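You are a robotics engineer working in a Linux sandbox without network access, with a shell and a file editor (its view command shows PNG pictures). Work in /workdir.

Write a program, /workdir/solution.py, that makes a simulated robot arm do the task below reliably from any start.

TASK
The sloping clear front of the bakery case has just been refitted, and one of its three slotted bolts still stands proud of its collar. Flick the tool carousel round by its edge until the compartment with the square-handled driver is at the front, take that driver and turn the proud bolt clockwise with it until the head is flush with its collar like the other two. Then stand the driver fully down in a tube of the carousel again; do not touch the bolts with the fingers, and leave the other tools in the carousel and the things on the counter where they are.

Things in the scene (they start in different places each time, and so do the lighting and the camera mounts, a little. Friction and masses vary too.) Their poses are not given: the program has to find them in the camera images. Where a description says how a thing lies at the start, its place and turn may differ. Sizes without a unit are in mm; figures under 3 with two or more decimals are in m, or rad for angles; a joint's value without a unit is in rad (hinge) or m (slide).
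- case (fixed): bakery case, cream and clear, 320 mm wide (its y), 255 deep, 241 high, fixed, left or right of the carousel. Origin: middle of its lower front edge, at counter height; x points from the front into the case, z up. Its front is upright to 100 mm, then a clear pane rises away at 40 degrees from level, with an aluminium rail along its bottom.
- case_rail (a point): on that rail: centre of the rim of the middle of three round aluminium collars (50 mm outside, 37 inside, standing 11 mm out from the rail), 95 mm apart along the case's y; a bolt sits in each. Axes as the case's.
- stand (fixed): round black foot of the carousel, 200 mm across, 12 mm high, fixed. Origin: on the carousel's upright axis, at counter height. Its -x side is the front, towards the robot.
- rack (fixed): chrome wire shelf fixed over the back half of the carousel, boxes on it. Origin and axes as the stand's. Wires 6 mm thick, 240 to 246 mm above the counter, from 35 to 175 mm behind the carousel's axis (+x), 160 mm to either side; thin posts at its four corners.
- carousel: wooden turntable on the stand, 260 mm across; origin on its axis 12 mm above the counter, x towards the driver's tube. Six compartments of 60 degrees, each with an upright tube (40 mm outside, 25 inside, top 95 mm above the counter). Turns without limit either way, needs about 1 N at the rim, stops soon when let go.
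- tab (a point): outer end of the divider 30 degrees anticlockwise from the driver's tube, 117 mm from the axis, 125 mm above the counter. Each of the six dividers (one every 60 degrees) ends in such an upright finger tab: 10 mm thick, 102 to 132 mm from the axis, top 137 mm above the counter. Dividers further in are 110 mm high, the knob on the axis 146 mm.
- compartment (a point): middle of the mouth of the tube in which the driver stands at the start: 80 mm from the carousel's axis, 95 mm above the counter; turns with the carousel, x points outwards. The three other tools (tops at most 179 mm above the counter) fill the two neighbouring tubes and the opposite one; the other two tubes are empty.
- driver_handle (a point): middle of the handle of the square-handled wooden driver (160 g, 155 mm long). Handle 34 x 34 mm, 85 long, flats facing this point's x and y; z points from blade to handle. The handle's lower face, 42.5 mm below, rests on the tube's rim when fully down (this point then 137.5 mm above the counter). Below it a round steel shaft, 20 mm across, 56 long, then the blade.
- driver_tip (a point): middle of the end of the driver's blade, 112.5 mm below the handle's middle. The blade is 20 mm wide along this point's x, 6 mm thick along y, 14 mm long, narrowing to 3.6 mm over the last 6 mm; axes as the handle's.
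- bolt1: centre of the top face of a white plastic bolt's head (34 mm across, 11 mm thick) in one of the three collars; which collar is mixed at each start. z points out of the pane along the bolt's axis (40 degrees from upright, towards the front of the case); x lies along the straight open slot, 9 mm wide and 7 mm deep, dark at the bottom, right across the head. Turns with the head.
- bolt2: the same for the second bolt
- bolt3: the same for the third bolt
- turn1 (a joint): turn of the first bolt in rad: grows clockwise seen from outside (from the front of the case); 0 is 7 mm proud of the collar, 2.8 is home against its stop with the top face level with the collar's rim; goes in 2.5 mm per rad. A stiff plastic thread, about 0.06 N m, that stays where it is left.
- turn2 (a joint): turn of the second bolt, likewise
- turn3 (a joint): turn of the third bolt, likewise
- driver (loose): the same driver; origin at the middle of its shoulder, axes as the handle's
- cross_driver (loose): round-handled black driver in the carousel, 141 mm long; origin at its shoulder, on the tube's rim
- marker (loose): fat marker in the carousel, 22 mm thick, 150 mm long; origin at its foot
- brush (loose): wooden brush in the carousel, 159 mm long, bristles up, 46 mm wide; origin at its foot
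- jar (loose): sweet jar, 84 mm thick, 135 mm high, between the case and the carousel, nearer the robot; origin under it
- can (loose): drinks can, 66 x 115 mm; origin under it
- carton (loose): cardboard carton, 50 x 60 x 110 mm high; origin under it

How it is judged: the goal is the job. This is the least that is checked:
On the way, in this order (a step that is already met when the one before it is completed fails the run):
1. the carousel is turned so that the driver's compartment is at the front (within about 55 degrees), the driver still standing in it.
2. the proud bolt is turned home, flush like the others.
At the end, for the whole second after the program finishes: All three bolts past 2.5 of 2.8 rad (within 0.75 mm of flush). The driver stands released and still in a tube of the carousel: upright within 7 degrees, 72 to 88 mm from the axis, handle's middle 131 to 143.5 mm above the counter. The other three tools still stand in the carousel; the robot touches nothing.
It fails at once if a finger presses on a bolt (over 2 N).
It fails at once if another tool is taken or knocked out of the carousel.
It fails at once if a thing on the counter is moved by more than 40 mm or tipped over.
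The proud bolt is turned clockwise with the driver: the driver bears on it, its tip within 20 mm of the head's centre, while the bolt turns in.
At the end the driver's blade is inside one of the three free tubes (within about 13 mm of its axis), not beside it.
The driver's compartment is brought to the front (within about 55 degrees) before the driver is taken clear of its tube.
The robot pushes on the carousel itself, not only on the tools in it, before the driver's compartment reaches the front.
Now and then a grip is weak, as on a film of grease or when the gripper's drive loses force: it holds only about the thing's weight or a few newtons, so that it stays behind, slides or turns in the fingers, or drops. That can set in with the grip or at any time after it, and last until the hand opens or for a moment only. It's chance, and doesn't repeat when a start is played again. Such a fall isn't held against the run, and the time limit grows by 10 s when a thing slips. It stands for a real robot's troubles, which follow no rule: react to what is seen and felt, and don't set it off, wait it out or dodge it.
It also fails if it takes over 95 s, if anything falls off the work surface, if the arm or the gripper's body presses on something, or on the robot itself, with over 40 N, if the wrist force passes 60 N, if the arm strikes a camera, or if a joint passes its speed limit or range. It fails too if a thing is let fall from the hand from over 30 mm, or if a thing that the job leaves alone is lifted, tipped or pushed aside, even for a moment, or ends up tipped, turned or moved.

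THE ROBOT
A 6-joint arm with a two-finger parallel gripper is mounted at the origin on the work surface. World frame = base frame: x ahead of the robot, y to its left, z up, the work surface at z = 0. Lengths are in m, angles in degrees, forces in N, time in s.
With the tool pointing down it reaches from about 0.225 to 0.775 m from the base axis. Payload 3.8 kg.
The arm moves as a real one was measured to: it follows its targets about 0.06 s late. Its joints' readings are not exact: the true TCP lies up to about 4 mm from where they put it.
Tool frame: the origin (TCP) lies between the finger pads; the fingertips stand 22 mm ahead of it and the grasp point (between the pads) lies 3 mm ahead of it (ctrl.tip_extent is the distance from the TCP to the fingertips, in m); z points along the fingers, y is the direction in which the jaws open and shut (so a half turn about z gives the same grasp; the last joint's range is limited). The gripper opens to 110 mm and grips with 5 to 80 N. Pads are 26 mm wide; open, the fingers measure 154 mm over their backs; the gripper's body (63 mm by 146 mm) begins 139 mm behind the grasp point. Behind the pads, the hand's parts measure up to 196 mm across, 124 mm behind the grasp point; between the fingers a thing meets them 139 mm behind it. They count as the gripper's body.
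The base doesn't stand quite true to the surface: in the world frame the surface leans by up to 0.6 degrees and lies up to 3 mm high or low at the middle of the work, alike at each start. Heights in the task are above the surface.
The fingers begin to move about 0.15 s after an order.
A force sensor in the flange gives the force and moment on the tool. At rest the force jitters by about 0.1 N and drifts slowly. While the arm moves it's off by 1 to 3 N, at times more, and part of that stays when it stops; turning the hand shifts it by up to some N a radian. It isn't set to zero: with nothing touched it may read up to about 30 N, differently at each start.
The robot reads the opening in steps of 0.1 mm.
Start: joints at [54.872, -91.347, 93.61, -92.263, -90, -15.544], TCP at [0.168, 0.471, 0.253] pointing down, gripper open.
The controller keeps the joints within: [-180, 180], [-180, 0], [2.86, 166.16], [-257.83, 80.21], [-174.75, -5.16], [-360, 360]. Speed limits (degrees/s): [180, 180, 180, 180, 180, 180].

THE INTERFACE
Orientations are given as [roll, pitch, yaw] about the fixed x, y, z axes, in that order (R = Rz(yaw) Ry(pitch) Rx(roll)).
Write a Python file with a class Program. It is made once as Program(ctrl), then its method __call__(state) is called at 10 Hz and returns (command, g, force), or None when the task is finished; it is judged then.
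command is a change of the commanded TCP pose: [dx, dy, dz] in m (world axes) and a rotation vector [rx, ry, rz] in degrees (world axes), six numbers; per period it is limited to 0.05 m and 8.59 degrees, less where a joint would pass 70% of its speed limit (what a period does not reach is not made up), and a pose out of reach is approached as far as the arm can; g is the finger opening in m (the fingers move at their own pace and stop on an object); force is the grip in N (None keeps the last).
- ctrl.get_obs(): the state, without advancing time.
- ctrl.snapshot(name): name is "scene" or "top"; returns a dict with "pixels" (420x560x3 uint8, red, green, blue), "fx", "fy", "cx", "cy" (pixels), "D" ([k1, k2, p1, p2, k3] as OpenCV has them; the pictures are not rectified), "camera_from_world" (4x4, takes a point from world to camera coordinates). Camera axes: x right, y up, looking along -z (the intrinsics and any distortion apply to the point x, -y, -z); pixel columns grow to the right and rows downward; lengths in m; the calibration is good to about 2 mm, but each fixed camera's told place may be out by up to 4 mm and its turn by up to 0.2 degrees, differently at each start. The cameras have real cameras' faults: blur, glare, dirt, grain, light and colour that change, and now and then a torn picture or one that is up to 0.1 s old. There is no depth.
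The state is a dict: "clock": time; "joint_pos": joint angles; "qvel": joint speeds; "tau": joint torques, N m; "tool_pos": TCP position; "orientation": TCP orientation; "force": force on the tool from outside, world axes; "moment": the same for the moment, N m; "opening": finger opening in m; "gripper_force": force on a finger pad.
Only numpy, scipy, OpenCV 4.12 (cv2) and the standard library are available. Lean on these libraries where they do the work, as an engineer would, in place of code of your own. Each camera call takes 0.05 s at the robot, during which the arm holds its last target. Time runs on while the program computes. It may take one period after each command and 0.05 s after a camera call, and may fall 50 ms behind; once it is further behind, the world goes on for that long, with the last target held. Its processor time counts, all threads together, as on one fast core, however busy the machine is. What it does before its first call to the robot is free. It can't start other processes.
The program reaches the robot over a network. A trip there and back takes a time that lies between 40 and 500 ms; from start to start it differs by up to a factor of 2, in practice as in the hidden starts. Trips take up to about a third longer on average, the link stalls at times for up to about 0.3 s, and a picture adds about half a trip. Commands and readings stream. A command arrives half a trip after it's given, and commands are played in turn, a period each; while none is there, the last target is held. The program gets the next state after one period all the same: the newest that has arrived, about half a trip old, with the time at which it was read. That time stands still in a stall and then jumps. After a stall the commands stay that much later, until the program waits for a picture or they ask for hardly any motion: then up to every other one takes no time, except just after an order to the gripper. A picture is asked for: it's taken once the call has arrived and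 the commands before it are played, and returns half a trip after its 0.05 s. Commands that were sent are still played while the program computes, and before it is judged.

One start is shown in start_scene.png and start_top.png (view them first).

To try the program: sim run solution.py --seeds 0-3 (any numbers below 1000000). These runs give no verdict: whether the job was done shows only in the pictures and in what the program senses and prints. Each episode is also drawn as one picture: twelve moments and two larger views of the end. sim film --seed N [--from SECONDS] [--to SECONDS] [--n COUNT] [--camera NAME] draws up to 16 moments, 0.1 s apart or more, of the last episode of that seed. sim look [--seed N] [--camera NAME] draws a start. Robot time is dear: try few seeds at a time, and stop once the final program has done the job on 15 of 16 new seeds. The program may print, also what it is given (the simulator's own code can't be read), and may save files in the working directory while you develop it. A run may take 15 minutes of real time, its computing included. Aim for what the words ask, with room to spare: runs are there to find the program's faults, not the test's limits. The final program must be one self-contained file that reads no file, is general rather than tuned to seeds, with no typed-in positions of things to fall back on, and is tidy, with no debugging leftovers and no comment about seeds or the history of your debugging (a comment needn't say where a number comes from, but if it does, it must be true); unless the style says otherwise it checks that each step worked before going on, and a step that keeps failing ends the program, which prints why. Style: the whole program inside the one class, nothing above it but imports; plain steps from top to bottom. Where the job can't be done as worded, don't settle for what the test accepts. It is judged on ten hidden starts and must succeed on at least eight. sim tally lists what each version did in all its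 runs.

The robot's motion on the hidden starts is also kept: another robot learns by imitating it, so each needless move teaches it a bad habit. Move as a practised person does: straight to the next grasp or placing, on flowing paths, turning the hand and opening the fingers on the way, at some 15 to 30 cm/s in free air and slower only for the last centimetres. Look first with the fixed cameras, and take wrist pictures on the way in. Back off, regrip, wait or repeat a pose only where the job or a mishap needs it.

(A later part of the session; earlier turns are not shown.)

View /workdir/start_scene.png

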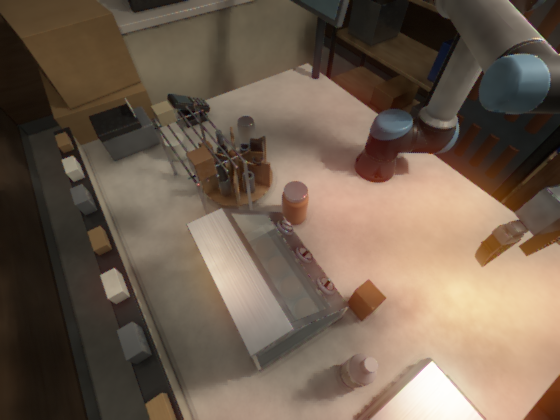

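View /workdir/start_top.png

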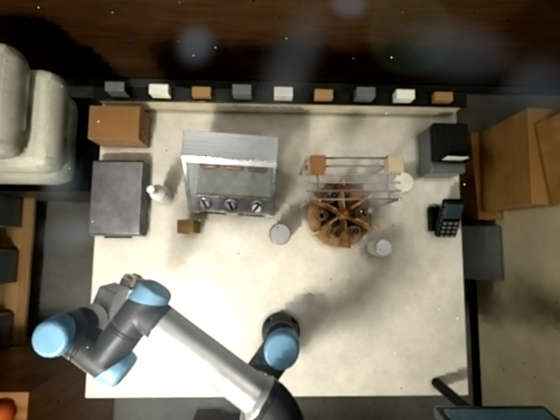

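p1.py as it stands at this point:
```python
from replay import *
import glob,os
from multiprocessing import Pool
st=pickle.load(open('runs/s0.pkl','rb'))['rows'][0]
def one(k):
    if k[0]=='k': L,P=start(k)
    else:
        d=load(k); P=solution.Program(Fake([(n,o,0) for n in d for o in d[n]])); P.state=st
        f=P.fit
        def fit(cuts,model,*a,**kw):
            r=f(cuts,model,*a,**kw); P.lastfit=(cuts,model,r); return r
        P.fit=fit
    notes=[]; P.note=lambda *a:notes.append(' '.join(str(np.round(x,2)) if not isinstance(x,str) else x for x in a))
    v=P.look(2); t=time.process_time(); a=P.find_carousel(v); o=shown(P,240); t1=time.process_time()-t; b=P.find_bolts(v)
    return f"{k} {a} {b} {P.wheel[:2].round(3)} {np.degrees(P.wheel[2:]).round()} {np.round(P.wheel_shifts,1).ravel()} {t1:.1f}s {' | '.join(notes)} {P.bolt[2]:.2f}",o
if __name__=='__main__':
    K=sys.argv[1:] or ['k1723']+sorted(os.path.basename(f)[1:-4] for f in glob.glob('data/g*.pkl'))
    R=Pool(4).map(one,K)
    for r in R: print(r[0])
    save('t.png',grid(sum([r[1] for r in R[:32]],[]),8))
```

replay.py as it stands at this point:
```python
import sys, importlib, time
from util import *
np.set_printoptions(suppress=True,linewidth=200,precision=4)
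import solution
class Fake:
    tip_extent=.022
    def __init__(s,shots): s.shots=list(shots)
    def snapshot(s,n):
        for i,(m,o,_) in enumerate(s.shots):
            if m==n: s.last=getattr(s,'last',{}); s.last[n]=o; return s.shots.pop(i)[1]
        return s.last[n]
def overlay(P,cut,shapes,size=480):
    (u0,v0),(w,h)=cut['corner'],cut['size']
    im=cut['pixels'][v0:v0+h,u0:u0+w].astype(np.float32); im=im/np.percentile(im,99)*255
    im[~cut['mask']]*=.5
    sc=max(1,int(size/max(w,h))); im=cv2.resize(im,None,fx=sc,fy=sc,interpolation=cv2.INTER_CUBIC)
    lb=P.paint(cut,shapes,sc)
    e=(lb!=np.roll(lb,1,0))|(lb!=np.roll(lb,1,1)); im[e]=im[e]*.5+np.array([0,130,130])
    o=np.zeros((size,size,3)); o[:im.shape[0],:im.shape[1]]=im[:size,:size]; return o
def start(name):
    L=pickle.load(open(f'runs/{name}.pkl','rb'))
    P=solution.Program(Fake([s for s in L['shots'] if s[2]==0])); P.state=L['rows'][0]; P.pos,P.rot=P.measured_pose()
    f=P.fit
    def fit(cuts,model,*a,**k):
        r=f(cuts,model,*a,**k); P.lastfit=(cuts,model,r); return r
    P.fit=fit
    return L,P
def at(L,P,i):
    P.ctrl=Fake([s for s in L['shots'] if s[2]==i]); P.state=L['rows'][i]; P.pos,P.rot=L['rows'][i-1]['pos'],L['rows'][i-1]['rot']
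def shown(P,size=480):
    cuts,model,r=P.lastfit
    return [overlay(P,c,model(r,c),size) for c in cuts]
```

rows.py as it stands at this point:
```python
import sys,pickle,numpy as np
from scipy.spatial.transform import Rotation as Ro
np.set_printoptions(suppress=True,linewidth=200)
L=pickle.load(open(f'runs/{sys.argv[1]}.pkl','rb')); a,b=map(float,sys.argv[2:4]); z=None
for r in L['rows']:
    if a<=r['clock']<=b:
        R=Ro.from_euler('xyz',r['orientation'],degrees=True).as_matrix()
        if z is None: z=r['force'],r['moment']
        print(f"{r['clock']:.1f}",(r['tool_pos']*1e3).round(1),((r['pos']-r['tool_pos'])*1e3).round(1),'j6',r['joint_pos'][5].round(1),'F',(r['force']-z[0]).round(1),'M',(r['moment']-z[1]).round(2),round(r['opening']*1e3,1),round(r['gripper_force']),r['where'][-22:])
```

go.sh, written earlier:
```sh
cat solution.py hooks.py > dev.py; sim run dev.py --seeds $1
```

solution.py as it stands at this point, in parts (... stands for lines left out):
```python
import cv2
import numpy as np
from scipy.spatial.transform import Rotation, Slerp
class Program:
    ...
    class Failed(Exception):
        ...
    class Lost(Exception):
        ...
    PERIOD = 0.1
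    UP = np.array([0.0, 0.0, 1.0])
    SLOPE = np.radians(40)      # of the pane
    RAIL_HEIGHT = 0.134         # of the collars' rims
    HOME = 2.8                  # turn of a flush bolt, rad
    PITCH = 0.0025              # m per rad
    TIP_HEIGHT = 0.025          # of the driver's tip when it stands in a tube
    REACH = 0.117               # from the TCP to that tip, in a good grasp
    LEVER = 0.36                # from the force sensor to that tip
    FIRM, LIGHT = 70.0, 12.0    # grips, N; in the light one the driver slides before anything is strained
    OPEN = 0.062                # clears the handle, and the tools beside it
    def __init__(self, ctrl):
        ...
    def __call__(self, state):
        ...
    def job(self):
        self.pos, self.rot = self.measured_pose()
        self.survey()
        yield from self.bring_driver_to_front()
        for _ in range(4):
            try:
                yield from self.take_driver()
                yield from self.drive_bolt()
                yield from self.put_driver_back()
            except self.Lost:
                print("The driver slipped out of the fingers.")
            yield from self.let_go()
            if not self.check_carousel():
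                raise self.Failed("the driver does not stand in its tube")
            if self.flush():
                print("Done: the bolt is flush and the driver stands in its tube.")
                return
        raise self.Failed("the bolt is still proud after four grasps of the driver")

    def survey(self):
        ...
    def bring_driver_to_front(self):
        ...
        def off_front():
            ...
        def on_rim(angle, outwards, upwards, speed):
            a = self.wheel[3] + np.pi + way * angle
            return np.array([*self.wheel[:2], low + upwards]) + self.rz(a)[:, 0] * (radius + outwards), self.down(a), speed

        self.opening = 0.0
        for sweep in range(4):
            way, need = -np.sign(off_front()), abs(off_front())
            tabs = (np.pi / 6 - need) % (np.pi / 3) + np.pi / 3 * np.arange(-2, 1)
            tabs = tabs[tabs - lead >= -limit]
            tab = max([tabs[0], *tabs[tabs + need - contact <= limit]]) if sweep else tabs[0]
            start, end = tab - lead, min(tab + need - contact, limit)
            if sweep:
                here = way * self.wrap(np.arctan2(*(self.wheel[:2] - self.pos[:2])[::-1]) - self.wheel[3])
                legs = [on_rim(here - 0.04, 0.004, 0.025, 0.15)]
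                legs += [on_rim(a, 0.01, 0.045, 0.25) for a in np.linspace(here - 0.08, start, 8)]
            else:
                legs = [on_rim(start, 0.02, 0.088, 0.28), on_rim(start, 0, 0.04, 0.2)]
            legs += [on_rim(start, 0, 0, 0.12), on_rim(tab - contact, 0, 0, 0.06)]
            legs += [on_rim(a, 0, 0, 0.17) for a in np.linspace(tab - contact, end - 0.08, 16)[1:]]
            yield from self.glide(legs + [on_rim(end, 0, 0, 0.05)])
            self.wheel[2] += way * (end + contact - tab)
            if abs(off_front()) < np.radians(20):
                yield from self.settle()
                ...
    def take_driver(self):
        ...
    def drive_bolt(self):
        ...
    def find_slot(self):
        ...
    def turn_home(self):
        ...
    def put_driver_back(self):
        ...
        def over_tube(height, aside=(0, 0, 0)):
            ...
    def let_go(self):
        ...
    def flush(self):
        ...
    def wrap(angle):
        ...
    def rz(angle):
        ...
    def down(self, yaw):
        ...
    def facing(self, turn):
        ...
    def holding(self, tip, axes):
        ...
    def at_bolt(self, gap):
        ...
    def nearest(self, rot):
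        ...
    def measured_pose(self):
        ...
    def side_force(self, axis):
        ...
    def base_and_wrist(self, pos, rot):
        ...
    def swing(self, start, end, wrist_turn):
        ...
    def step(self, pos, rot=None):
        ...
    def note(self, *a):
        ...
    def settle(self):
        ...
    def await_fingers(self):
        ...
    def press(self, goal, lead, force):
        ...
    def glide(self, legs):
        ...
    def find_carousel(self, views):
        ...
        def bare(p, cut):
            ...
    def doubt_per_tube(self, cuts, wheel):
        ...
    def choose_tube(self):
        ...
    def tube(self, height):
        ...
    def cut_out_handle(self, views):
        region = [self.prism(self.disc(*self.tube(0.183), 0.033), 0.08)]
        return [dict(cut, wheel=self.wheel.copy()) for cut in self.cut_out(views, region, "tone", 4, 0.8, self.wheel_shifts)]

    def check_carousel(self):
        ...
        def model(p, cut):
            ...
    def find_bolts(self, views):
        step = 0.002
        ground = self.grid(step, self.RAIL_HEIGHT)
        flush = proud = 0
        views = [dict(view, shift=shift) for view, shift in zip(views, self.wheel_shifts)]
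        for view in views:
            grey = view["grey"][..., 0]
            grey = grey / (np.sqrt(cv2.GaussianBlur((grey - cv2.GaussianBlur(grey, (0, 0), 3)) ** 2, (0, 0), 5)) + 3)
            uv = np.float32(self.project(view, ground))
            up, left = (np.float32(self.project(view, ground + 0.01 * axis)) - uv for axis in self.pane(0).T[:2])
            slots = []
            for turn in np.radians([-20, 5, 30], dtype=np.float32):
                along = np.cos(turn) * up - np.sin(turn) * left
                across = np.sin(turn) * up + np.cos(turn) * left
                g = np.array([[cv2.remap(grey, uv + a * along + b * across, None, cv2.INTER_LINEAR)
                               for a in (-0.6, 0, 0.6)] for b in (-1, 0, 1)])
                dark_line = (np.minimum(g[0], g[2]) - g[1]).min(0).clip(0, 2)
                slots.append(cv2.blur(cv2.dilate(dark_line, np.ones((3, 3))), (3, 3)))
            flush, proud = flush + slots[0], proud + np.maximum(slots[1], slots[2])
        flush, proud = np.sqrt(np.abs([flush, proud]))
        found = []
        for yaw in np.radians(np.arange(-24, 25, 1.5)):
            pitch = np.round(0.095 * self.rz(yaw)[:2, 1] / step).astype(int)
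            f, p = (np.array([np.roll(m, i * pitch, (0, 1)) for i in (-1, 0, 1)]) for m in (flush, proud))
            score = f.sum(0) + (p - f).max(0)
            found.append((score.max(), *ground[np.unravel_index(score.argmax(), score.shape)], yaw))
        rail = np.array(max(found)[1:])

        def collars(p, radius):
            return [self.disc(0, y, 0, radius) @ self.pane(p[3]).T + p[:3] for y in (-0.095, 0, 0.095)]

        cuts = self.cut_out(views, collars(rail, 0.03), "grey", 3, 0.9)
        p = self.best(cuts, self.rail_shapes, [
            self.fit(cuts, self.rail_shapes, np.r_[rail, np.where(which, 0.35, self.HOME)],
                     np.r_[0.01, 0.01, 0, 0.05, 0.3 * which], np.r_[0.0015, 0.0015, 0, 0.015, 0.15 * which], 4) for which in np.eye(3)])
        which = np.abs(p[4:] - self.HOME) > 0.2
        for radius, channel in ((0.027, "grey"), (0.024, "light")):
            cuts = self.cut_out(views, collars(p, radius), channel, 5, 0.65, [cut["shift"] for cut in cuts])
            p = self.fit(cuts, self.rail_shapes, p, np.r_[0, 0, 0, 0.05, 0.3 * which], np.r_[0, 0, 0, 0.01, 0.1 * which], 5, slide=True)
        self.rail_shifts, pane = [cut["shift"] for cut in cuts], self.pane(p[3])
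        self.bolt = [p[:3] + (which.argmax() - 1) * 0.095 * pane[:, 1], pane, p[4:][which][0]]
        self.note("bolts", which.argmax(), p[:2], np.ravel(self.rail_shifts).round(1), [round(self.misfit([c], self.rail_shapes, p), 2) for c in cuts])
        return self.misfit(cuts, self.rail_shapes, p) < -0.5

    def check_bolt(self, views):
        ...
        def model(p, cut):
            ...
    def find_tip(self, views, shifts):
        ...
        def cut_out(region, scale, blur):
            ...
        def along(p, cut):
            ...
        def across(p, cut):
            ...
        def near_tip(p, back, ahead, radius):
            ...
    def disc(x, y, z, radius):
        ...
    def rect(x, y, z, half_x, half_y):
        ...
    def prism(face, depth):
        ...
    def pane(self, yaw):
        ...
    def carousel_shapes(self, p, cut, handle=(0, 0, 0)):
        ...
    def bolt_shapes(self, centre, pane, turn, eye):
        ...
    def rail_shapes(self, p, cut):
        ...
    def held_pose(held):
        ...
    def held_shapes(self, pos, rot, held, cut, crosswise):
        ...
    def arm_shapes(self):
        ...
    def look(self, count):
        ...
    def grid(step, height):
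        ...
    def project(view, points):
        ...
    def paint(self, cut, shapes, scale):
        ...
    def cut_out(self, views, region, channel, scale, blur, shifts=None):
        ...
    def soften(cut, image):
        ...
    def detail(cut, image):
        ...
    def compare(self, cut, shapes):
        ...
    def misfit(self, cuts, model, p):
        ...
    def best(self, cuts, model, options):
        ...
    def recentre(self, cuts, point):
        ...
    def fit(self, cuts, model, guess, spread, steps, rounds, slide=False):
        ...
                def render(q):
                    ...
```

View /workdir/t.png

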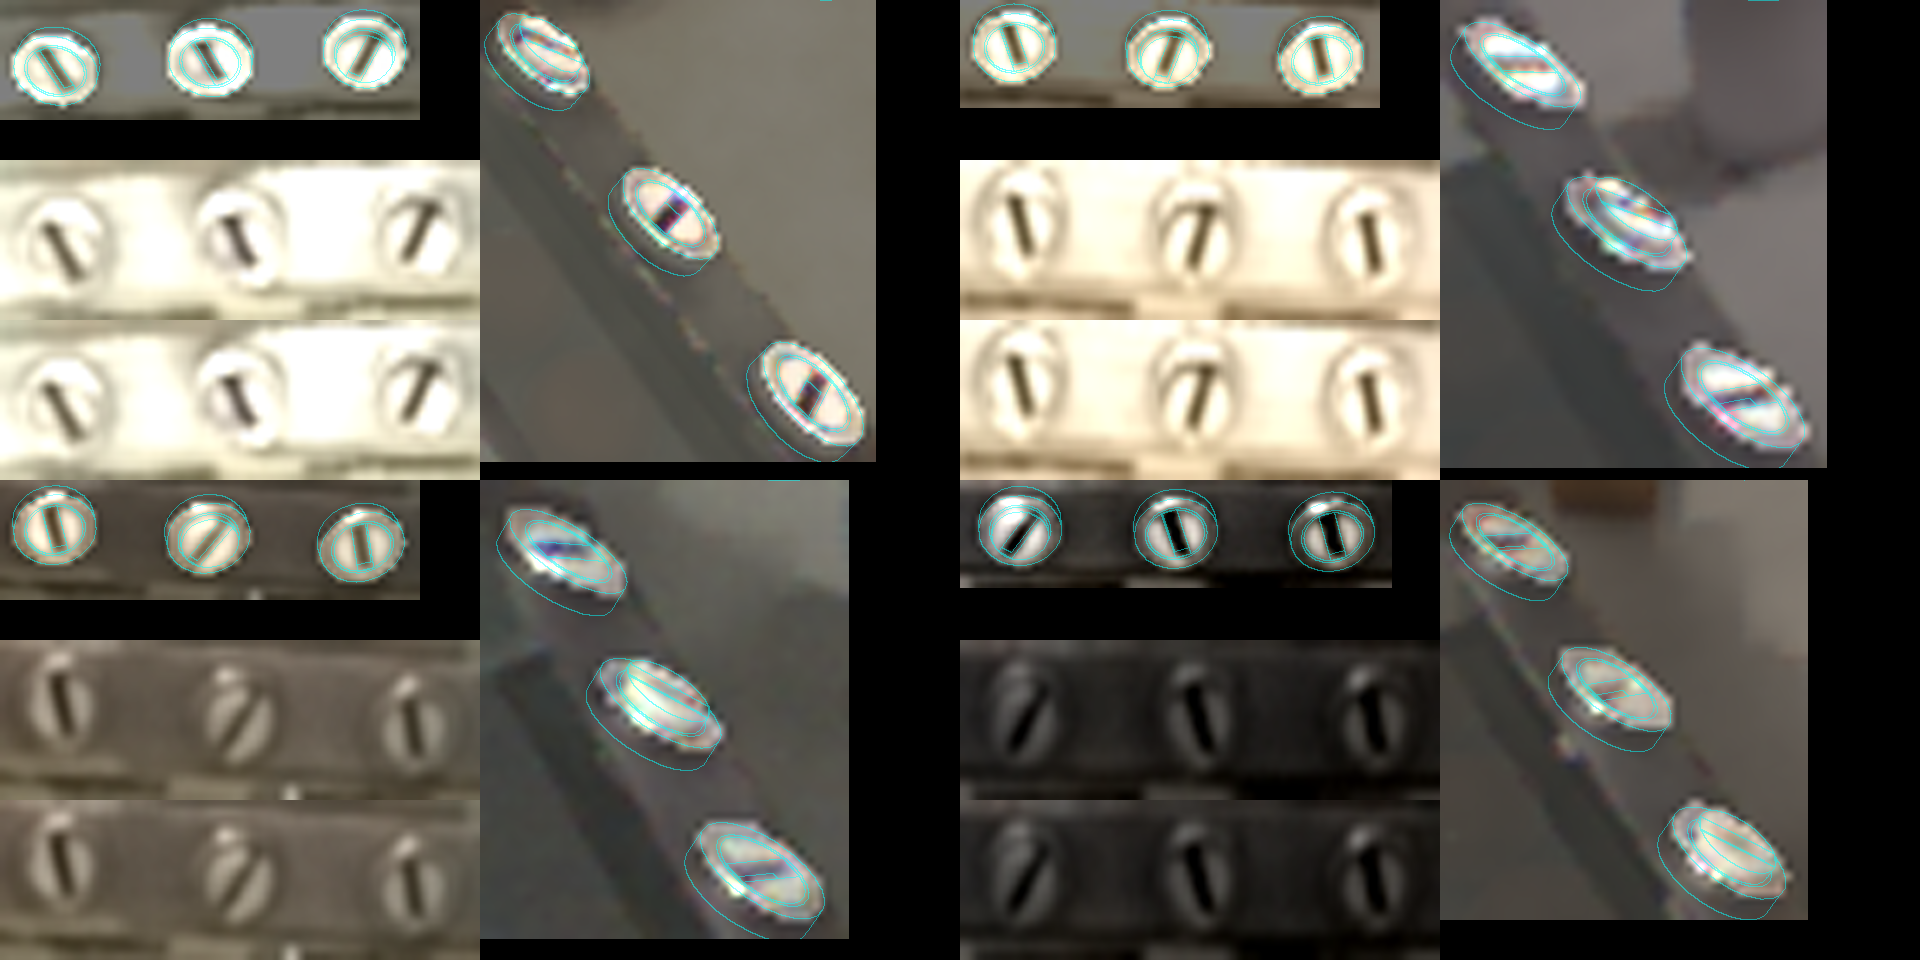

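```bash
cd /workdir; cat > p3.py <<'E'
from p1 import *
def two(k):
    d=load(k); P=solution.Program(Fake([(n,o,0) for n in d for o in d[n]])); P.state=st
    v=P.look(2); P.find_carousel(v); res=[]
    base=solution.Program.bolt_shapes
    for deep,merge in ((.007,0),(.007,1),(.005,1),(.005,0),(.0035,1)):
        def bs(centre,pane,turn,eye):
            h = P.PITCH * (P.HOME - turn); axes = pane @ P.rz(-turn); sight = (eye - centre) @ axes
            rim, head, slot = P.disc(0, 0, 0, 0.025), P.disc(0, 0, h, 0.017), P.rect(0, 0, h, 0.0164, 0.0045)
            floor = np.clip(slot + deep * sight / sight[2], slot.min(0), slot.max(0))
            shapes = [P.prism(rim, 0.011), rim, P.disc(0, 0, 0, 0.0185), P.prism(head, h), head, slot, floor]
            return [(l, q @ axes.T + centre) for l,q in zip([1,2,3,4,5,5 if merge else 6,7],shapes)]
        P.bolt_shapes=bs; q=[]; P.note=lambda *a:q.extend(a[-1]); P.find_bolts(v)
        cuts=[dict(w,shift=a-b) for w,a,b in zip(v,P.rail_shifts,P.wheel_shifts)]
        J=np.concatenate([(P.project(c,P.bolt[0]+.001*np.eye(3))-P.project(c,P.bolt[0])).T for c in cuts])
        sh=np.concatenate([c['shift'] for c in cuts]); m=np.linalg.lstsq(J,sh,rcond=None)[0]
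        res.append([*(P.bolt[0]*1e3+m),np.linalg.norm(sh-J@m),*q,P.bolt[2]])
    return res
if __name__=='__main__':
    K=sorted(os.path.basename(f)[1:-4] for f in glob.glob('data/g*.pkl'))
    R=np.array(Pool(4).map(two,K)); med=np.median(R,1)
    for i in range(5):
        d=R[:,i]-med; print(i,'z',R[:,i,2].mean().round(1),R[:,i,2].std().round(2),'resid',R[:,i,3].mean().round(2),R[:,i,3].max().round(2),'q',R[:,i,4:6].mean(0).round(3),'dev mean',d[:,:3].mean(0).round(2),'max',abs(d[:,:3]).max(0).round(1),'turn',abs(d[:,6]).max().round(2))
    for k in ('x26642','2'): print(R[K.index(k)].round(2))
E
OMP_NUM_THREADS=1 python3 p3.py
```

```text
0 z 134.5 1.85 resid 0.22 0.96 q [-0.991 -0.665] dev mean [ 0.33  0.   -0.47] max [1.  0.7 2.4] turn 0.05
1 z 134.8 2.57 resid 0.29 1.07 q [-0.871 -0.452] dev mean [-0.27 -0.19 -0.23] max [1.1 2.3 7.4] turn 0.1
2 z 135.1 2.22 resid 0.25 0.97 q [-0.929 -0.552] dev mean [-0.19 -0.01  0.09] max [1.8 0.8 8.3] turn 0.03
3 z 134.6 1.8 resid 0.23 0.92 q [-0.994 -0.675] dev mean [ 0.31  0.02 -0.37] max [1.  0.6 2.1] turn 0.05
4 z 135.1 2.13 resid 0.23 0.87 q [-0.961 -0.621] dev mean [-0.06  0.08  0.1 ] max [1.5 1.  8.6] turn 0.03
[[507.15 123.63 139.8    0.92  -0.69  -0.69   0.52]
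 [506.4  123.61 138.84   1.07  -0.59  -0.42   0.53]
 [506.52 123.69 139.4    0.97  -0.66  -0.54   0.52]
 [507.03 123.56 139.75   0.92  -0.7   -0.69   0.53]
 [506.52 123.82 140.33   0.87  -0.67  -0.66   0.5 ]]
[[ 494.34 -181.94  135.69    0.96   -0.79   -0.65    0.2 ]
 [ 494.01 -181.78  137.24    1.01   -0.81   -0.28    0.2 ]
 [ 492.21 -181.14  127.39    0.43   -0.8    -0.23    0.2 ]
 [ 494.44 -181.84  135.95    0.92   -0.81   -0.67    0.2 ]
 [ 492.53 -181.06  127.07    0.44   -0.76   -0.29    0.18]]
```

```bash
cd /workdir; python3 - <<'E'
s=open('solution.py').read()
a="which = np.abs(p[4:] - self.HOME) > 0.2"; assert a in s
s=s.replace(a,"which = np.arange(3) == p[4:].argmin()")
open('solution.py','w').write(s)
E
cat > r6.py <<'E'
from replay import *
from multiprocessing import Pool
def one(n):
    L,P=start(n); v=P.look(2); P.find_carousel(v); o=n
    ev=[e for e in L['ev'] if e[0]=='check_carousel']; tip=[e for e in L['ev'] if e[0]=='find_tip']
    for e in (ev[-1],tip[0]):
        at(L,P,e[1]); P.wheel[2]=ev[-1][3]['wheel'][2]; P.handle_cuts=[]; P.check_carousel(); o+=f" | {np.round(P.gain,2)} {np.array(P.seen)}"
    return o
print('\n'.join(Pool(4).map(one,'k8911 k5507 k1744 k5942 k7771 k7984 k4142 k1132 k8395 k220 k8048'.split())))
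E
OMP_NUM_THREADS=1 python3 r6.py; sh go.sh 11-18 | grep -v "wheel\|find_carousel\|find_bolts\| bolts\|drawn\|printed"
```

```text
k8911 | [ 0.   -0.29] [ 45 501] | [0.09 0.18] [389 920]
k5507 | [-0.14 -0.37] [111 514] | [0.17 0.21] [408 579]
k1744 | [ 0.   -0.75] [  6 614] | [0.06 0.34] [344 781]
k5942 | [-0.36 -0.37] [106 519] | [-0.01  0.25] [378 576]
k7771 | [ 0.   -0.44] [ 46 552] | [0.19 0.27] [393 944]
k7984 | [ 0.   -0.35] [  0 496] | [0.08 0.13] [363 589]
k4142 | [-0.17 -0.47] [ 87 528] | [0.08 0.24] [369 796]
k1132 | [-0.26 -0.21] [ 92 532] | [0.26 0.22] [407 596]
k8395 | [-0.02 -0.72] [ 51 549] | [0.05 0.37] [359 854]
k220 | [-0.18 -0.57] [ 95 516] | [0.07 0.23] [403 576]
k8048 | [ 0.   -0.61] [  5 588] | [0.19 0.2 ] [345 854]
seed 11: ran (34.04 s, 2.2 s of it while the program computed)
  peaks (forces smoothed over 0.04 s; joint_speed as a share of its limit): {'wrist_N': 23.07, 'joint_speed': 0.6}
    9.1 doubts [0.   0.08 0.09 0.09 0.06 0.08]
    9.1 check_carousel 0.32s [174.6  -5.4] [175.5  -5.4] [-0.0012  0.0013] -45.084 gain [ 0.   -0.54] [  0 683]
    12.4 grasp [ 4.9 -0.1  0. ] 0.0319
    15.8 find_tip 0.39s [-3.1 -4.  -1.7] [  4.  113.3] -1.8 lean 0.48 q -2.86 False open 31.9
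    19.0 slot 0 0.0064 True
    22.7 turned 3.0875 [-0.3 -1.5 -5.9]
    23.8 find_tip 0.44s [-3.8 -3.2 -0.6] [  1.4 110.2] 0.3 lean 0.09 q -2.12 False open 31.9
    23.8 check_bolt 0.02s 2.7491
    30.9 seat False -0.006
    32.2 check_carousel 0.21s [175.5  -5.4] [178.   -5.4] [0.0007 0.0018] -44.3918 gain [ 0.   -0.35] [ 15 482]
    Done: the bolt is flush and the driver stands in its tube.
    log k1723
seed 12: ran (37.86 s, 2.52 s of it while the program computed)
  peaks (forces smoothed over 0.04 s; joint_speed as a share of its limit): {'wrist_N': 21.85, 'joint_speed': 0.6}
    11.2 doubts [0.   0.16 0.1  0.21 0.12 0.18]
    11.2 check_carousel 0.27s [176.2  -3.8] [175.3  -3.8] [-0.001  -0.0018] -11.146 gain [ 0.   -0.47] [ 24 523]
    16.5 grasp [-0.7  0.1  0. ] 0.0332
    19.7 find_tip 0.49s [-0.1  0.6 -3.6] [ -1.3 114.1] -2.4 lean 0.23 q -2.33 False open 33.2
    23.1 slot 0 0.0066 True
    26.0 turned 2.9419 [ 1.  -1.4 -5.8]
    27.1 find_tip 0.89s [-2.1  1.6 -1.8] [ -4.9 115.5] 0.3 lean 0.49 q -2.6 False open 33.2
    27.1 check_bolt 0.04s 2.8378
    34.8 seat True -0.0003
    36.0 check_carousel 0.22s [175.3  -3.8] [175.9  -3.8] [-0.0033 -0.0011] -36.1703 gain [-0.14 -0.42] [125 484]
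    Done: the bolt is flush and the driver stands in its tube.
    log k2391
seed 13: ran (35.42 s, 2.54 s of it while the program computed)
  peaks (forces smoothed over 0.04 s; joint_speed as a share of its limit): {'wrist_N': 16.73, 'joint_speed': 0.6}
    10.9 doubts [0.   0.23 0.13 0.28 0.13 0.25]
    10.9 check_carousel 0.33s [177.6  -2.4] [175.6  -2.4] [-0.0003  0.0015] -19.3775 gain [-0.33 -0.28] [277 519]
    14.0 grasp [-0.2  0.1  0. ] 0.032
    17.1 find_tip 0.40s [-2.5 -0.6 -3.1] [ -0.7 119.4] -0.0 lean 0.62 q -3.62 False open 31.4
    20.4 slot 0 0.0073 True
    23.9 turned 3.1651 [-1.7 -3.7 -7.2]
    25.2 find_tip 0.41s [-4.2  0.5  1.7] [  0.7 121.5] 0.2 lean 0.6 q -3.23 False open 31.4
    25.2 check_bolt 0.02s 2.8146
    32.3 seat True 0.0034
    33.6 check_carousel 0.18s [175.6  -2.4] [175.9  -2.4] [ 0.0005 -0.0006] -17.7113 gain [ 0.   -0.27] [ 22 568]
    Done: the bolt is flush and the driver stands in its tube.
    log k5588
seed 14: ran (33.41 s, 3.04 s of it while the program computed)
  peaks (forces smoothed over 0.04 s; joint_speed as a share of its limit): {'wrist_N': 18.88, 'joint_speed': 0.54}
    8.4 doubts [0.   0.2  0.13 0.22 0.12 0.15]
    8.4 check_carousel 0.33s [187.1   4.1] [187.1   4.1] [-0.0009  0.0004] -6.1361 gain [-0.31  0.  ] [214   0]
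    11.5 grasp [-0.  -0.1  0. ] 0.032
    14.9 find_tip 0.93s [-2.7  1.5 -2.1] [ -4.3 116. ] -1.5 lean 0.07 q -2.11 False open 32.0
    18.5 slot 0 0.0058 True
    21.9 turned 3.1059 [ 0.4 -2.5 -5.7]
    23.0 find_tip 0.44s [-4.9  1.8  3.1] [ -3.9 120.4] -0.1 lean 0.18 q -1.91 False open 32.0
    23.0 check_bolt 0.02s 2.8096
    30.3 seat True -0.0004
    31.6 check_carousel 0.18s [187.1   4.1] [187.1   4.1] [-0.0024  0.0005] -20.2417 gain [ 0.   -0.42] [ 36 517]
    Done: the bolt is flush and the driver stands in its tube.
    log k2638
seed 15: ran (33.47 s, 1.52 s of it while the program computed)
  peaks (forces smoothed over 0.04 s; joint_speed as a share of its limit): {'wrist_N': 23.87, 'joint_speed': 0.6}
    9.0 doubts [0.   0.16 0.14 0.13 0.11 0.17]
    9.0 check_carousel 0.38s [174.9  -5.1] [175.3  -5.1] [-0.0012  0.0008] -16.0641 gain [-0.16 -0.6 ] [290 897]
    12.5 grasp [-0.1  0.1  0. ] 0.0319
    15.4 find_tip 0.33s [-0.6  0.6 -1.6] [ -1.9 114.8] 1.1 lean 0.37 q -2.6 False open 31.9
    18.5 slot 0 0.0077 True
    22.3 turned 3.0979 [-2.  -1.2 -7. ]
    23.4 find_tip 0.33s [-1.6 -0.5 -2.2] [ -1.6 115. ] 0.9 lean 0.33 q -2.24 False open 31.9
    23.4 check_bolt 0.02s 2.7668
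    30.4 seat True -0.0001
    31.6 check_carousel 0.38s [175.3  -5.1] [175.2  -5.1] [0.0002 0.0024] -16.6368 gain [-0.06 -0.63] [101 613]
    Done: the bolt is flush and the driver stands in its tube.
    log k7308
seed 16: ran (36.51 s, 2.12 s of it while the program computed)
  peaks (forces smoothed over 0.04 s; joint_speed as a share of its limit): {'wrist_N': 18.05, 'joint_speed': 0.58}
    10.1 doubts [0.   0.19 0.14 0.22 0.12 0.17]
    10.1 check_carousel 0.32s [177.8  -2.2] [177.1  -2.2] [-0.0017 -0.0002] -38.3721 gain [-0.32 -0.32] [370 438]
    13.1 grasp [-0.3  0.1  0. ] 0.0337
    16.6 find_tip 0.59s [-1.   0.3 -3.6] [  1.3 115.4] -1.2 lean -0.19 q -3.35 False open 33.7
    18.9 find_tip 0.40s [-1.1  0.4 -4.9] [  1.7 114.7] -1.1 lean -0.2 q -2.91 False open 33.7
    21.9 slot 0 0.0076 True
    25.1 turned 2.9894 [-2.9 -0.8 -7.1]
    26.2 find_tip 0.79s [-0.2  0.4 -5.5] [ -0.4 111.2] -1.1 lean -0.54 q -3.18 False open 33.2
    26.2 check_bolt 0.04s 2.8273
    33.6 seat True -0.0005
    34.8 check_carousel 0.30s [177.1  -2.2] [177.2  -2.2] [-0.0022  0.0002] -35.4668 gain [-0.15 -0.38] [179 508]
    Done: the bolt is flush and the driver stands in its tube.
    log k2969
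seed 17: ran (32.55 s, 2.08 s of it while the program computed)
  peaks (forces smoothed over 0.04 s; joint_speed as a share of its limit): {'wrist_N': 24.57, 'joint_speed': 0.58}
    9.4 doubts [0.   0.12 0.09 0.17 0.09 0.11]
    9.4 check_carousel 0.52s [178.4  -1.6] [177.4  -1.6] [-0.0008  0.0008] -34.2155 gain [ 0.  -0.6] [  0 842]
    12.4 grasp [-0.1  0.1  0. ] 0.0322
    15.2 find_tip 0.39s [-0.1  1.3 -0.7] [ -1.  114.7] 0.6 lean 0.32 q -3.4 False open 32.2
    18.1 slot 0 0.0064 True
    21.9 turned 3.1343 [-3. -0. -6.]
    23.0 find_tip 0.31s [-3.3 -0.1  1. ] [  1.  117.2] -0.8 lean 0.33 q -3.28 False open 32.2
    23.0 check_bolt 0.02s 2.8162
    29.6 seat True -0.0002
    30.8 check_carousel 0.20s [177.4  -1.6] [177.4  -1.6] [-0.0004  0.0017] -31.4333 gain [ 0.   -0.51] [  0 608]
    Done: the bolt is flush and the driver stands in its tube.
    log k1973
seed 18: ran (44.48 s, 2.62 s of it while the program computed)
  peaks (forces smoothed over 0.04 s; joint_speed as a share of its limit): {'wrist_N': 15.63, 'joint_speed': 0.61}
    7.2 doubts [0.   0.23 0.1  0.18 0.09 0.25]
    7.2 check_carousel 0.48s [172.  -5.] [171.2  -5. ] [-0.0006 -0.0027] -32.3589 gain [-0.07 -0.57] [406 551]
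    10.2 grasp [ 2.7 -2.   0. ] 0.0314
    13.3 find_tip 0.81s [-2.8  0.1 -2.6] [  3.3 149.8] 1.3 lean 0.1 q -1.0 True open 30.4
    16.1 find_tip 0.29s [-1.2  2.8  1.4] [  9.3 151.5] -3.6 lean 0.04 q -1.18 True open 30.4
    20.8 seat True 0.0
    21.8 check_carousel 0.18s [171.2  -5. ] [170.8  -5. ] [-0.0006 -0.0018] -29.5449 gain [ 0.   -0.62] [  2 457]
    23.7 grasp [ 0.3 -0.2  0. ] 0.0313
    26.8 find_tip 0.54s [-2.8 -0.2 -1.6] [  2.5 117.9] 1.7 lean 0.06 q -1.64 False open 31.4
    29.8 slot 0 0.0059 True
    33.5 turned 3.0849 [-4.2 -3.7 -5.6]
    34.6 find_tip 0.55s [-3.  -0.9 -0. ] [  1.5 119. ] 4.1 lean -0.01 q -1.27 False open 31.3
    34.6 check_bolt 0.02s 2.8232
    41.6 seat True -0.0003
    42.8 check_carousel 0.25s [170.8  -5. ] [170.9  -5. ] [ 0.0012 -0.0024] -29.5316 gain [-0.19 -0.6 ] [159 491]
    Done: the bolt is flush and the driver stands in its tube.
    log k714
8 run
```

```bash
cd /workdir; python3 rows.py k1723 28.4 31.2 | awk 'NR%2'; python3 rows.py k8395 25 27.8| awk 'NR%2'; cat > r7.py <<'E'
from replay import *
from multiprocessing import Pool
A=np.radians(np.arange(-45,45,7.5))
def one(n):
    L,P=start(n); v=P.look(2); P.find_carousel(v); w0=P.wheel.copy()
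    ev=[e for e in L['ev'] if e[0]=='check_carousel']; e=ev[0]
    g=[r for r in L['rows'] if r['where'].startswith('drive_bolt')][0]
    at(L,P,e[1]); P.wheel[2]=e[3]['wheel'][2]; P.check_carousel(); cuts,model,r=P.lastfit
    true=np.degrees(P.wrap(4*(np.arctan2(g['rot'][1,1],g['rot'][0,1])-P.wheel[2]))/4)
    o=f"{n} grasp {true:.0f} open {g['opening']*1e3:.1f} fit {np.degrees(r[2]):.0f}"
    for ch in ('tone','light'):
      for c in cuts:
        (u,vv),(w,h)=c['corner'],c['size']; c=dict(c,image=c[ch][vv:vv+h,u:u+w],blur=.7)
        C=np.array([P.misfit([c],model,[r[0],r[1],a]) for a in A]); o+=f" | {np.degrees(A[C.argmin()]):4.0f} {np.ptp(C):.2f}"
      o+='   ##'
    return o,shown(P,240)
R=Pool(4).map(one,'k7984 k2391 k5942 k8048 k8911 k5507 k1744 k7771 k4142 k1132 k8395 k220 k1723 k5588 k2638 k7308 k2969 k1973 k714'.split())
print('\n'.join(r[0] for r in R)); save('t.png',grid(sum([r[1] for r in R[:6]],[]),8))
E
OMP_NUM_THREADS=1 python3 r7.py
```

View /workdir/t.png

```text
28.4 [428.  165.1 196.7] [ 0.1  0.  -3. ] j6 53.7 F [0. 0. 0.] M [0. 0. 0.] 31.9 70 put_driver_back/press
28.6 [428.  165.1 194. ] [ 0.1  0.1 -3. ] j6 53.7 F [-0.3  0.1  0.3] M [ 0.01 -0.02  0.  ] 31.9 70 put_driver_back/press
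28.8 [428.  165.1 191.3] [ 0.1  0.  -2.1] j6 53.7 F [-0.1 -0.4  0.8] M [-0.   -0.02 -0.02] 31.9 70 put_driver_back/glide
29.0 [428.  165.1 189.7] [  0.    0.  -12.2] j6 53.7 F [-0.1 -0.1  0.4] M [ 0.01  0.03 -0.01] 33.4 12 put_driver_back/glide
29.2 [428.1 165.1 179.7] [ -0.    0.  -20.2] j6 53.7 F [ 0.3 -0.4  0.8] M [ 0.    0.01 -0.01] 33.4 12 put_driver_back/glide
29.4 [428.1 165.2 162.3] [ -0.1   0.  -14.6] j6 53.7 F [0.9 0.1 2.6] M [ 0.03 -0.04 -0.01] 33.4 12 put_driver_back/glide
29.6 [428.1 165.1 149.1] [-0.   0.  -3.1] j6 53.7 F [0.4 0.4 2.3] M [ 0.07 -0.09  0.  ] 33.4 12 put_driver_back/glide
29.8 [428.1 165.1 146. ] [-0.1  0.  -2.2] j6 53.7 F [ 0.2 -0.   3.2] M [ 0.06  0.02 -0.03] 33.4 12 put_driver_back/press
30.0 [428.1 165.2 144.2] [-0.1  0.  -2.2] j6 53.7 F [-0.1 -0.1  3.1] M [ 0.03 -0.05 -0.  ] 33.4 12 put_driver_back/press
30.2 [428.1 165.1 142.4] [-0.1  0.  -2.2] j6 53.7 F [-0.3 -0.1  2.9] M [ 0.03 -0.04  0.  ] 33.4 12 put_driver_back/press
30.4 [428.1 165.1 140.6] [-0.1  0.  -2.2] j6 53.7 F [-0.3 -0.1  3.2] M [ 0.02 -0.04  0.  ] 33.4 12 put_driver_back/press
30.6 [428.1 165.1 138.7] [-0.1  0.  -2.2] j6 53.7 F [0.4 0.3 3.2] M [ 0.03 -0.02 -0.02] 33.4 12 put_driver_back/press
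30.8 [428.2 165.1 136.9] [-0.1  0.  -0.9] j6 53.7 F [0.1 0.1 3.1] M [ 0.03 -0.04 -0.01] 33.4 12 put_driver_back/press
31.0 [428.1 165.1 136. ] [-0.1  0.  -0. ] j6 53.7 F [ 0.7 -0.2  3.3] M [ 0.05 -0.04 -0.01] 33.4 12 let_go/await_fingers
25.1 [407.3 226.6 196.4] [ 0.1  0.  -3. ] j6 62.4 F [0. 0. 0.] M [0. 0. 0.] 31.9 70 put_driver_back/press
25.3 [407.2 226.6 193.4] [ 0.1  0.  -2.4] j6 62.4 F [ 0.7 -0.1  0.7] M [-0.  0.  0.] 31.9 70 put_driver_back/press
25.5 [407.2 226.6 191. ] [ 0.1  0.  -1.7] j6 62.4 F [-0.2 -0.1 -0.4] M [-0. -0.  0.] 31.9 70 put_driver_back/glide
25.7 [407.3 226.6 189.3] [  0.    0.  -11.8] j6 62.4 F [-0.3 -0.7  1.3] M [-0.01  0.02  0.01] 33.4 12 put_driver_back/glide
25.9 [407.4 226.6 178.4] [ -0.    0.  -18.9] j6 62.4 F [ 0.1 -0.9  1.6] M [-0.    0.03  0.01] 33.4 12 put_driver_back/glide
26.1 [407.4 226.7 160.9] [ -0.1  -0.1 -13.2] j6 62.4 F [ 0.3 -0.2  2.4] M [ 0.07 -0.07 -0.  ] 33.4 12 put_driver_back/glide
26.3 [407.3 226.6 148.4] [-0.  -0.  -2.4] j6 62.4 F [ 0.6 -0.3  1.9] M [ 0.13 -0.18  0.02] 33.4 12 put_driver_back/glide
26.5 [407.4 226.7 146. ] [-0.1 -0.  -2.2] j6 62.4 F [ 0.3 -0.3  3.3] M [0.04 0.04 0.01] 33.4 12 put_driver_back/press
26.7 [407.4 226.6 144. ] [-0.1 -0.  -2.2] j6 62.4 F [0.3 0.  2.8] M [ 0.03 -0.04  0.01] 33.4 12 put_driver_back/press
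26.9 [407.4 226.7 142.1] [-0.1 -0.  -2.2] j6 62.4 F [-0.2  0.2  2.9] M [ 0.02 -0.03 -0.  ] 33.4 12 put_driver_back/press
27.1 [407.4 226.6 140.1] [-0.1  0.  -2.2] j6 62.4 F [-0.3 -0.8  3.2] M [ 0.01 -0.02 -0.01] 33.4 12 put_driver_back/press
27.3 [407.4 226.6 138.1] [-0.1 -0.  -2.1] j6 62.4 F [-0.1  0.   2.9] M [0.01 0.   0.02] 33.4 12 put_driver_back/press
27.5 [407.4 226.6 136.2] [-0.1 -0.  -0.2] j6 62.4 F [0.1 0.1 2.7] M [ 0.05 -0.09  0.01] 33.4 12 let_go/await_fingers
27.7 [407.4 226.7 136. ] [-0.1 -0.  -0. ] j6 62.4 F [-0.1 -0.2  2.6] M [ 0.02 -0.02  0.  ] 33.4 12 let_go/await_fingers
k7984 grasp 15 open 33.1 fit -19 |  -15 0.05 |   -7 0.05 |  -45 0.00 |  -30 0.10   ## |  -15 0.06 |    0 0.06 |  -45 0.00 |   -7 0.24   ##
k2391 grasp 34 open 33.2 fit -11 |   15 0.09 |  -15 0.01 |  -45 0.00 |  -30 0.16   ## |   30 0.21 |  -22 0.02 |  -45 0.00 |    0 0.38   ##
k5942 grasp -32 open 32.9 fit -33 |   38 0.15 |  -15 0.10 |  -45 0.00 |  -30 0.36   ## |  -45 0.46 |    0 0.07 |  -45 0.00 |  -38 0.21   ##
k8048 grasp -21 open 31.9 fit -22 |  -15 0.07 |  -30 0.14 |  -45 0.00 |  -45 0.00   ## |  -15 0.07 |  -22 0.11 |  -45 0.00 |  -45 0.00   ##
k8911 grasp 44 open 32.2 fit -47 |  -38 0.17 |  -45 0.06 |   38 0.09 |   38 0.28   ## |  -45 0.12 |  -45 0.08 |   30 0.12 |   38 0.44   ##
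k5507 grasp 30 open 32.5 fit 31 |   30 0.10 |   -7 0.02 |   22 0.08 |  -45 0.00   ## |   30 0.18 |   22 0.05 |   -7 0.10 |  -45 0.00   ##
k1744 grasp -15 open 31.9 fit -15 |  -15 0.31 |    7 0.04 |  -22 0.07 |  -15 0.25   ## |  -15 0.39 |    0 0.02 |  -15 0.20 |   -7 0.27   ##
k7771 grasp 20 open 31.9 fit 22 |   22 0.09 |   15 0.04 |  -15 0.06 |   22 0.54   ## |   30 0.14 |   22 0.02 |  -15 0.07 |   22 0.53   ##
k4142 grasp 15 open 31.9 fit 16 |  -45 0.05 |   15 0.14 |  -45 0.00 |   15 0.20   ## |   30 0.02 |    7 0.11 |  -45 0.00 |   15 0.55   ##
k1132 grasp -24 open 31.9 fit -24 |  -22 0.09 |  -45 0.05 |  -22 0.14 |  -22 0.40   ## |  -22 0.17 |  -38 0.01 |  -22 0.14 |  -22 0.52   ##
k8395 grasp 36 open 31.9 fit 35 |   30 0.11 |   38 0.07 |  -45 0.00 |   30 0.59   ## |   38 0.20 |   38 0.04 |  -45 0.00 |   30 0.71   ##
k220 grasp -19 open 31.9 fit -19 |  -15 0.06 |   22 0.03 |  -45 0.00 |  -15 0.38   ## |  -22 0.09 |   30 0.07 |  -45 0.00 |  -30 0.29   ##
k1723 grasp 45 open 31.9 fit -45 |  -30 0.04 |    0 0.03 |  -45 0.00 |  -45 0.34   ## |  -30 0.09 |  -45 0.02 |  -45 0.00 |   38 0.85   ##
k5588 grasp -19 open 32.0 fit -19 |  -22 0.05 |   -7 0.02 |  -15 0.10 |  -22 0.50   ## |  -30 0.19 |  -22 0.03 |  -38 0.11 |  -22 0.25   ##
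k2638 grasp -6 open 32.0 fit -6 |   -7 0.13 |   15 0.07 |    0 0.10 |  -45 0.00   ## |   -7 0.23 |   30 0.10 |    0 0.22 |  -45 0.00   ##
k7308 grasp -16 open 31.9 fit -16 |  -15 0.16 |  -15 0.06 |  -22 0.12 |  -15 0.26   ## |   -7 0.12 |  -22 0.02 |  -22 0.25 |  -15 0.25   ##
k2969 grasp -38 open 33.7 fit -38 |   38 0.05 |  -45 0.07 |  -38 0.15 |    7 0.09   ## |  -38 0.02 |  -45 0.11 |  -30 0.18 |    7 0.21   ##
k1973 grasp -34 open 32.2 fit -34 |  -22 0.15 |  -38 0.14 |  -45 0.00 |  -38 0.34   ## |  -30 0.08 |  -38 0.06 |  -45 0.00 |  -30 0.46   ##
k714 grasp -32 open 31.4 fit -32 |  -38 0.12 |  -30 0.10 |  -30 0.04 |  -30 0.48   ## |  -38 0.17 |  -45 0.09 |  -30 0.08 |  -30 0.78   ##
```

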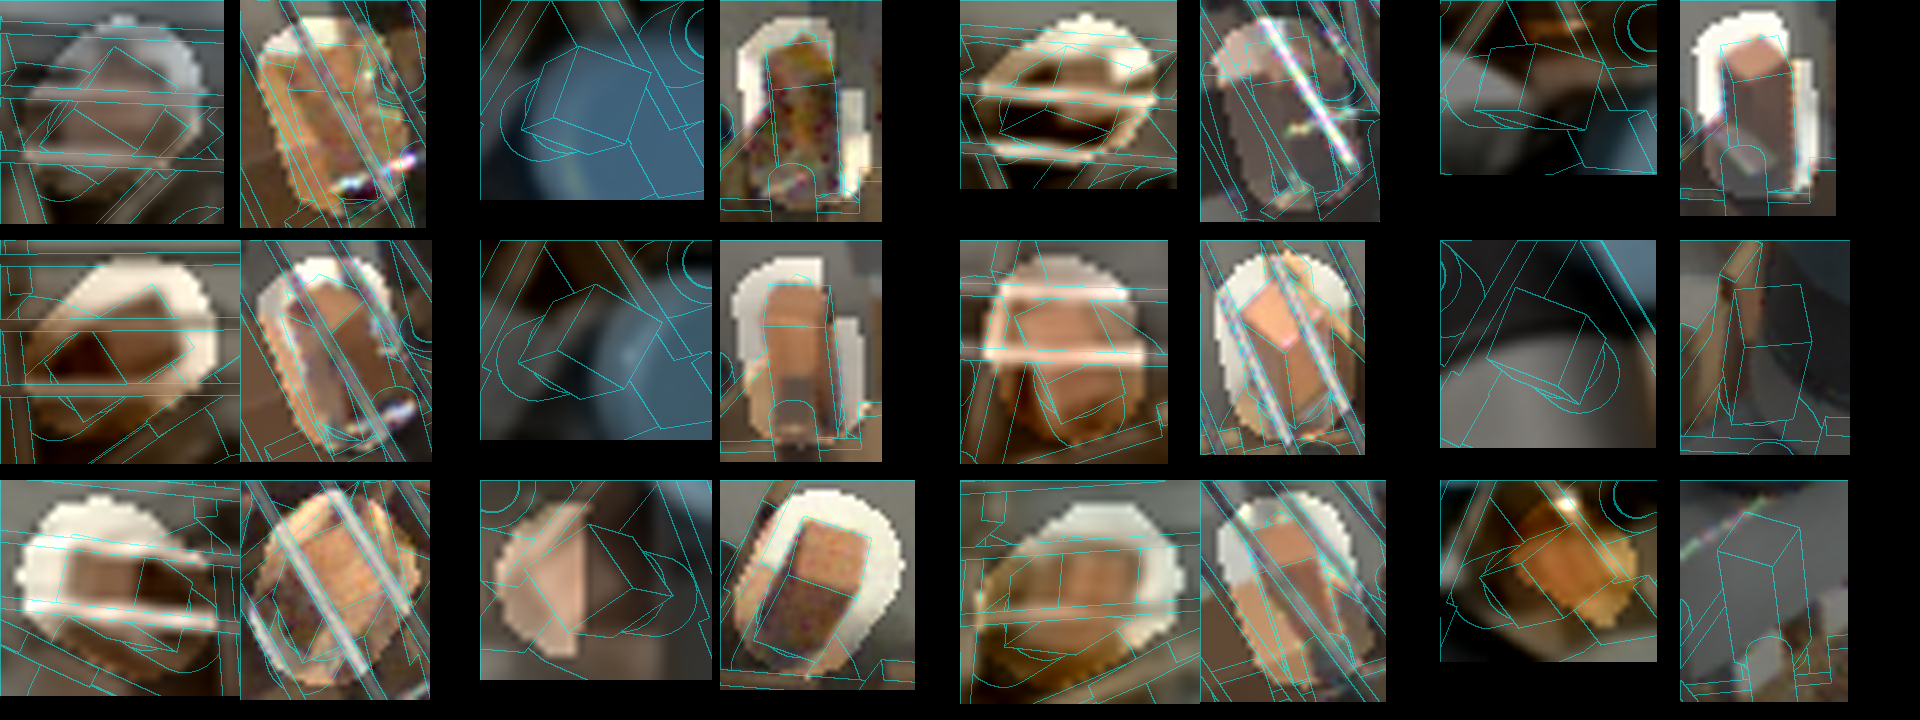

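```bash
cd /workdir; python3 - <<'E'
s=open('solution.py').read()
def rep(a,b,n=1):
    global s
    assert s.count(a)>=1,a
    s=s.replace(a,b)
rep('region, "tone", 4, 0.8, self.wheel_shifts','region, "light", 4, 0.7, self.wheel_shifts')
open('solution.py','w').write(s)
E
sed -i "s/for ch in ('tone','light')/for ch in ('light',)/" r7.py; OMP_NUM_THREADS=1 python3 r7.py; sed -i "s/k220 k8048/k220 k8048 k1723 k2391 k5588 k2638 k7308 k2969 k1973 k714/" r6.py; OMP_NUM_THREADS=1 python3 r6.py
```

```text
k7984 grasp 15 open 33.1 fit -6 |    0 0.06 |    0 0.06 |  -45 0.00 |   -7 0.24   ##
k2391 grasp 34 open 33.2 fit -44 |   30 0.18 |  -22 0.02 |  -45 0.00 |    0 0.39   ##
k5942 grasp -32 open 32.9 fit -44 |  -45 0.48 |    0 0.07 |  -45 0.00 |  -38 0.20   ##
k8048 grasp -21 open 31.9 fit -24 |  -15 0.08 |  -22 0.14 |  -45 0.00 |  -45 0.00   ##
k8911 grasp 44 open 32.2 fit -48 |  -38 0.14 |  -45 0.07 |   38 0.11 |   38 0.43   ##
k5507 grasp 30 open 32.5 fit 21 |   22 0.19 |   22 0.09 |    0 0.08 |  -45 0.00   ##
k1744 grasp -15 open 31.9 fit -14 |  -15 0.44 |   -7 0.02 |  -15 0.28 |  -15 0.26   ##
k7771 grasp 20 open 31.9 fit 22 |   30 0.13 |   22 0.02 |  -15 0.07 |   22 0.53   ##
k4142 grasp 15 open 31.9 fit 16 |   30 0.02 |    7 0.12 |  -45 0.00 |   15 0.57   ##
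k1132 grasp -24 open 31.9 fit -21 |   -7 0.18 |   -7 0.01 |  -22 0.15 |  -22 0.55   ##
k8395 grasp 36 open 31.9 fit 34 |  -45 0.17 |   38 0.04 |  -45 0.00 |   30 0.79   ##
k220 grasp -19 open 31.9 fit -24 |  -22 0.11 |   38 0.08 |  -45 0.00 |  -22 0.35   ##
k1723 grasp 45 open 31.9 fit -44 |  -30 0.10 |   38 0.03 |  -45 0.00 |  -45 1.00   ##
k5588 grasp -19 open 32.0 fit -27 |  -30 0.26 |  -30 0.04 |    0 0.07 |  -22 0.26   ##
k2638 grasp -6 open 32.0 fit -4 |   -7 0.30 |   38 0.10 |   -7 0.17 |  -45 0.00   ##
k7308 grasp -16 open 31.9 fit -16 |   -7 0.12 |  -22 0.02 |  -15 0.20 |  -15 0.25   ##
k2969 grasp -38 open 33.7 fit -35 |  -22 0.03 |  -45 0.12 |  -38 0.17 |    0 0.16   ##
k1973 grasp -34 open 32.2 fit -34 |  -30 0.09 |  -38 0.07 |  -45 0.00 |  -38 0.50   ##
k714 grasp -32 open 31.4 fit -30 |  -38 0.16 |  -45 0.08 |  -30 0.08 |  -30 0.77   ##
k8911 | [ 0.   -0.47] [ 45 501] | [0.11 0.25] [389 920]
k5507 | [-0.24 -0.39] [111 514] | [-0.    0.13] [408 579]
k1744 | [ 0.   -0.72] [  6 614] | [0.29 0.37] [344 781]
k5942 | [-0.59 -0.28] [106 519] | [0.03 0.21] [378 576]
k7771 | [ 0.   -0.56] [ 46 552] | [0.2  0.21] [393 944]
k7984 | [ 0.   -0.34] [  0 496] | [0.03 0.04] [363 589]
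k4142 | [-0.24 -0.77] [ 87 528] | [0.14 0.33] [369 796]
k1132 | [-0.61 -0.43] [ 92 532] | [0.17 0.34] [407 596]
k8395 | [ 0.03 -1.01] [ 51 549] | [0.04 0.42] [359 854]
k220 | [-0.04 -0.2 ] [ 95 516] | [0.08 0.31] [403 576]
k8048 | [ 0.   -1.07] [  5 588] | [0.19 0.24] [345 854]
k1723 | [ 0.   -0.99] [ 15 482] | [0.1  0.18] [329 784]
k2391 | [-0.28 -0.68] [125 484] | [0.36 0.38] [416 554]
k5588 | [ 0.   -0.23] [ 22 568] | [0.14 0.18] [361 640]
k2638 | [ 0.   -1.12] [ 36 517] | [0.42 0.6 ] [385 601]
k7308 | [ 0.05 -0.77] [101 613] | [0.32 0.28] [354 898]
k2969 | [-0.27 -0.46] [179 508] | [ 0.46 -0.04] [433 562]
k1973 | [ 0.   -0.77] [  0 608] | [0.05 0.32] [351 932]
k714 | [-0.28 -0.88] [159 491] | [0.2  0.36] [405 551]
```

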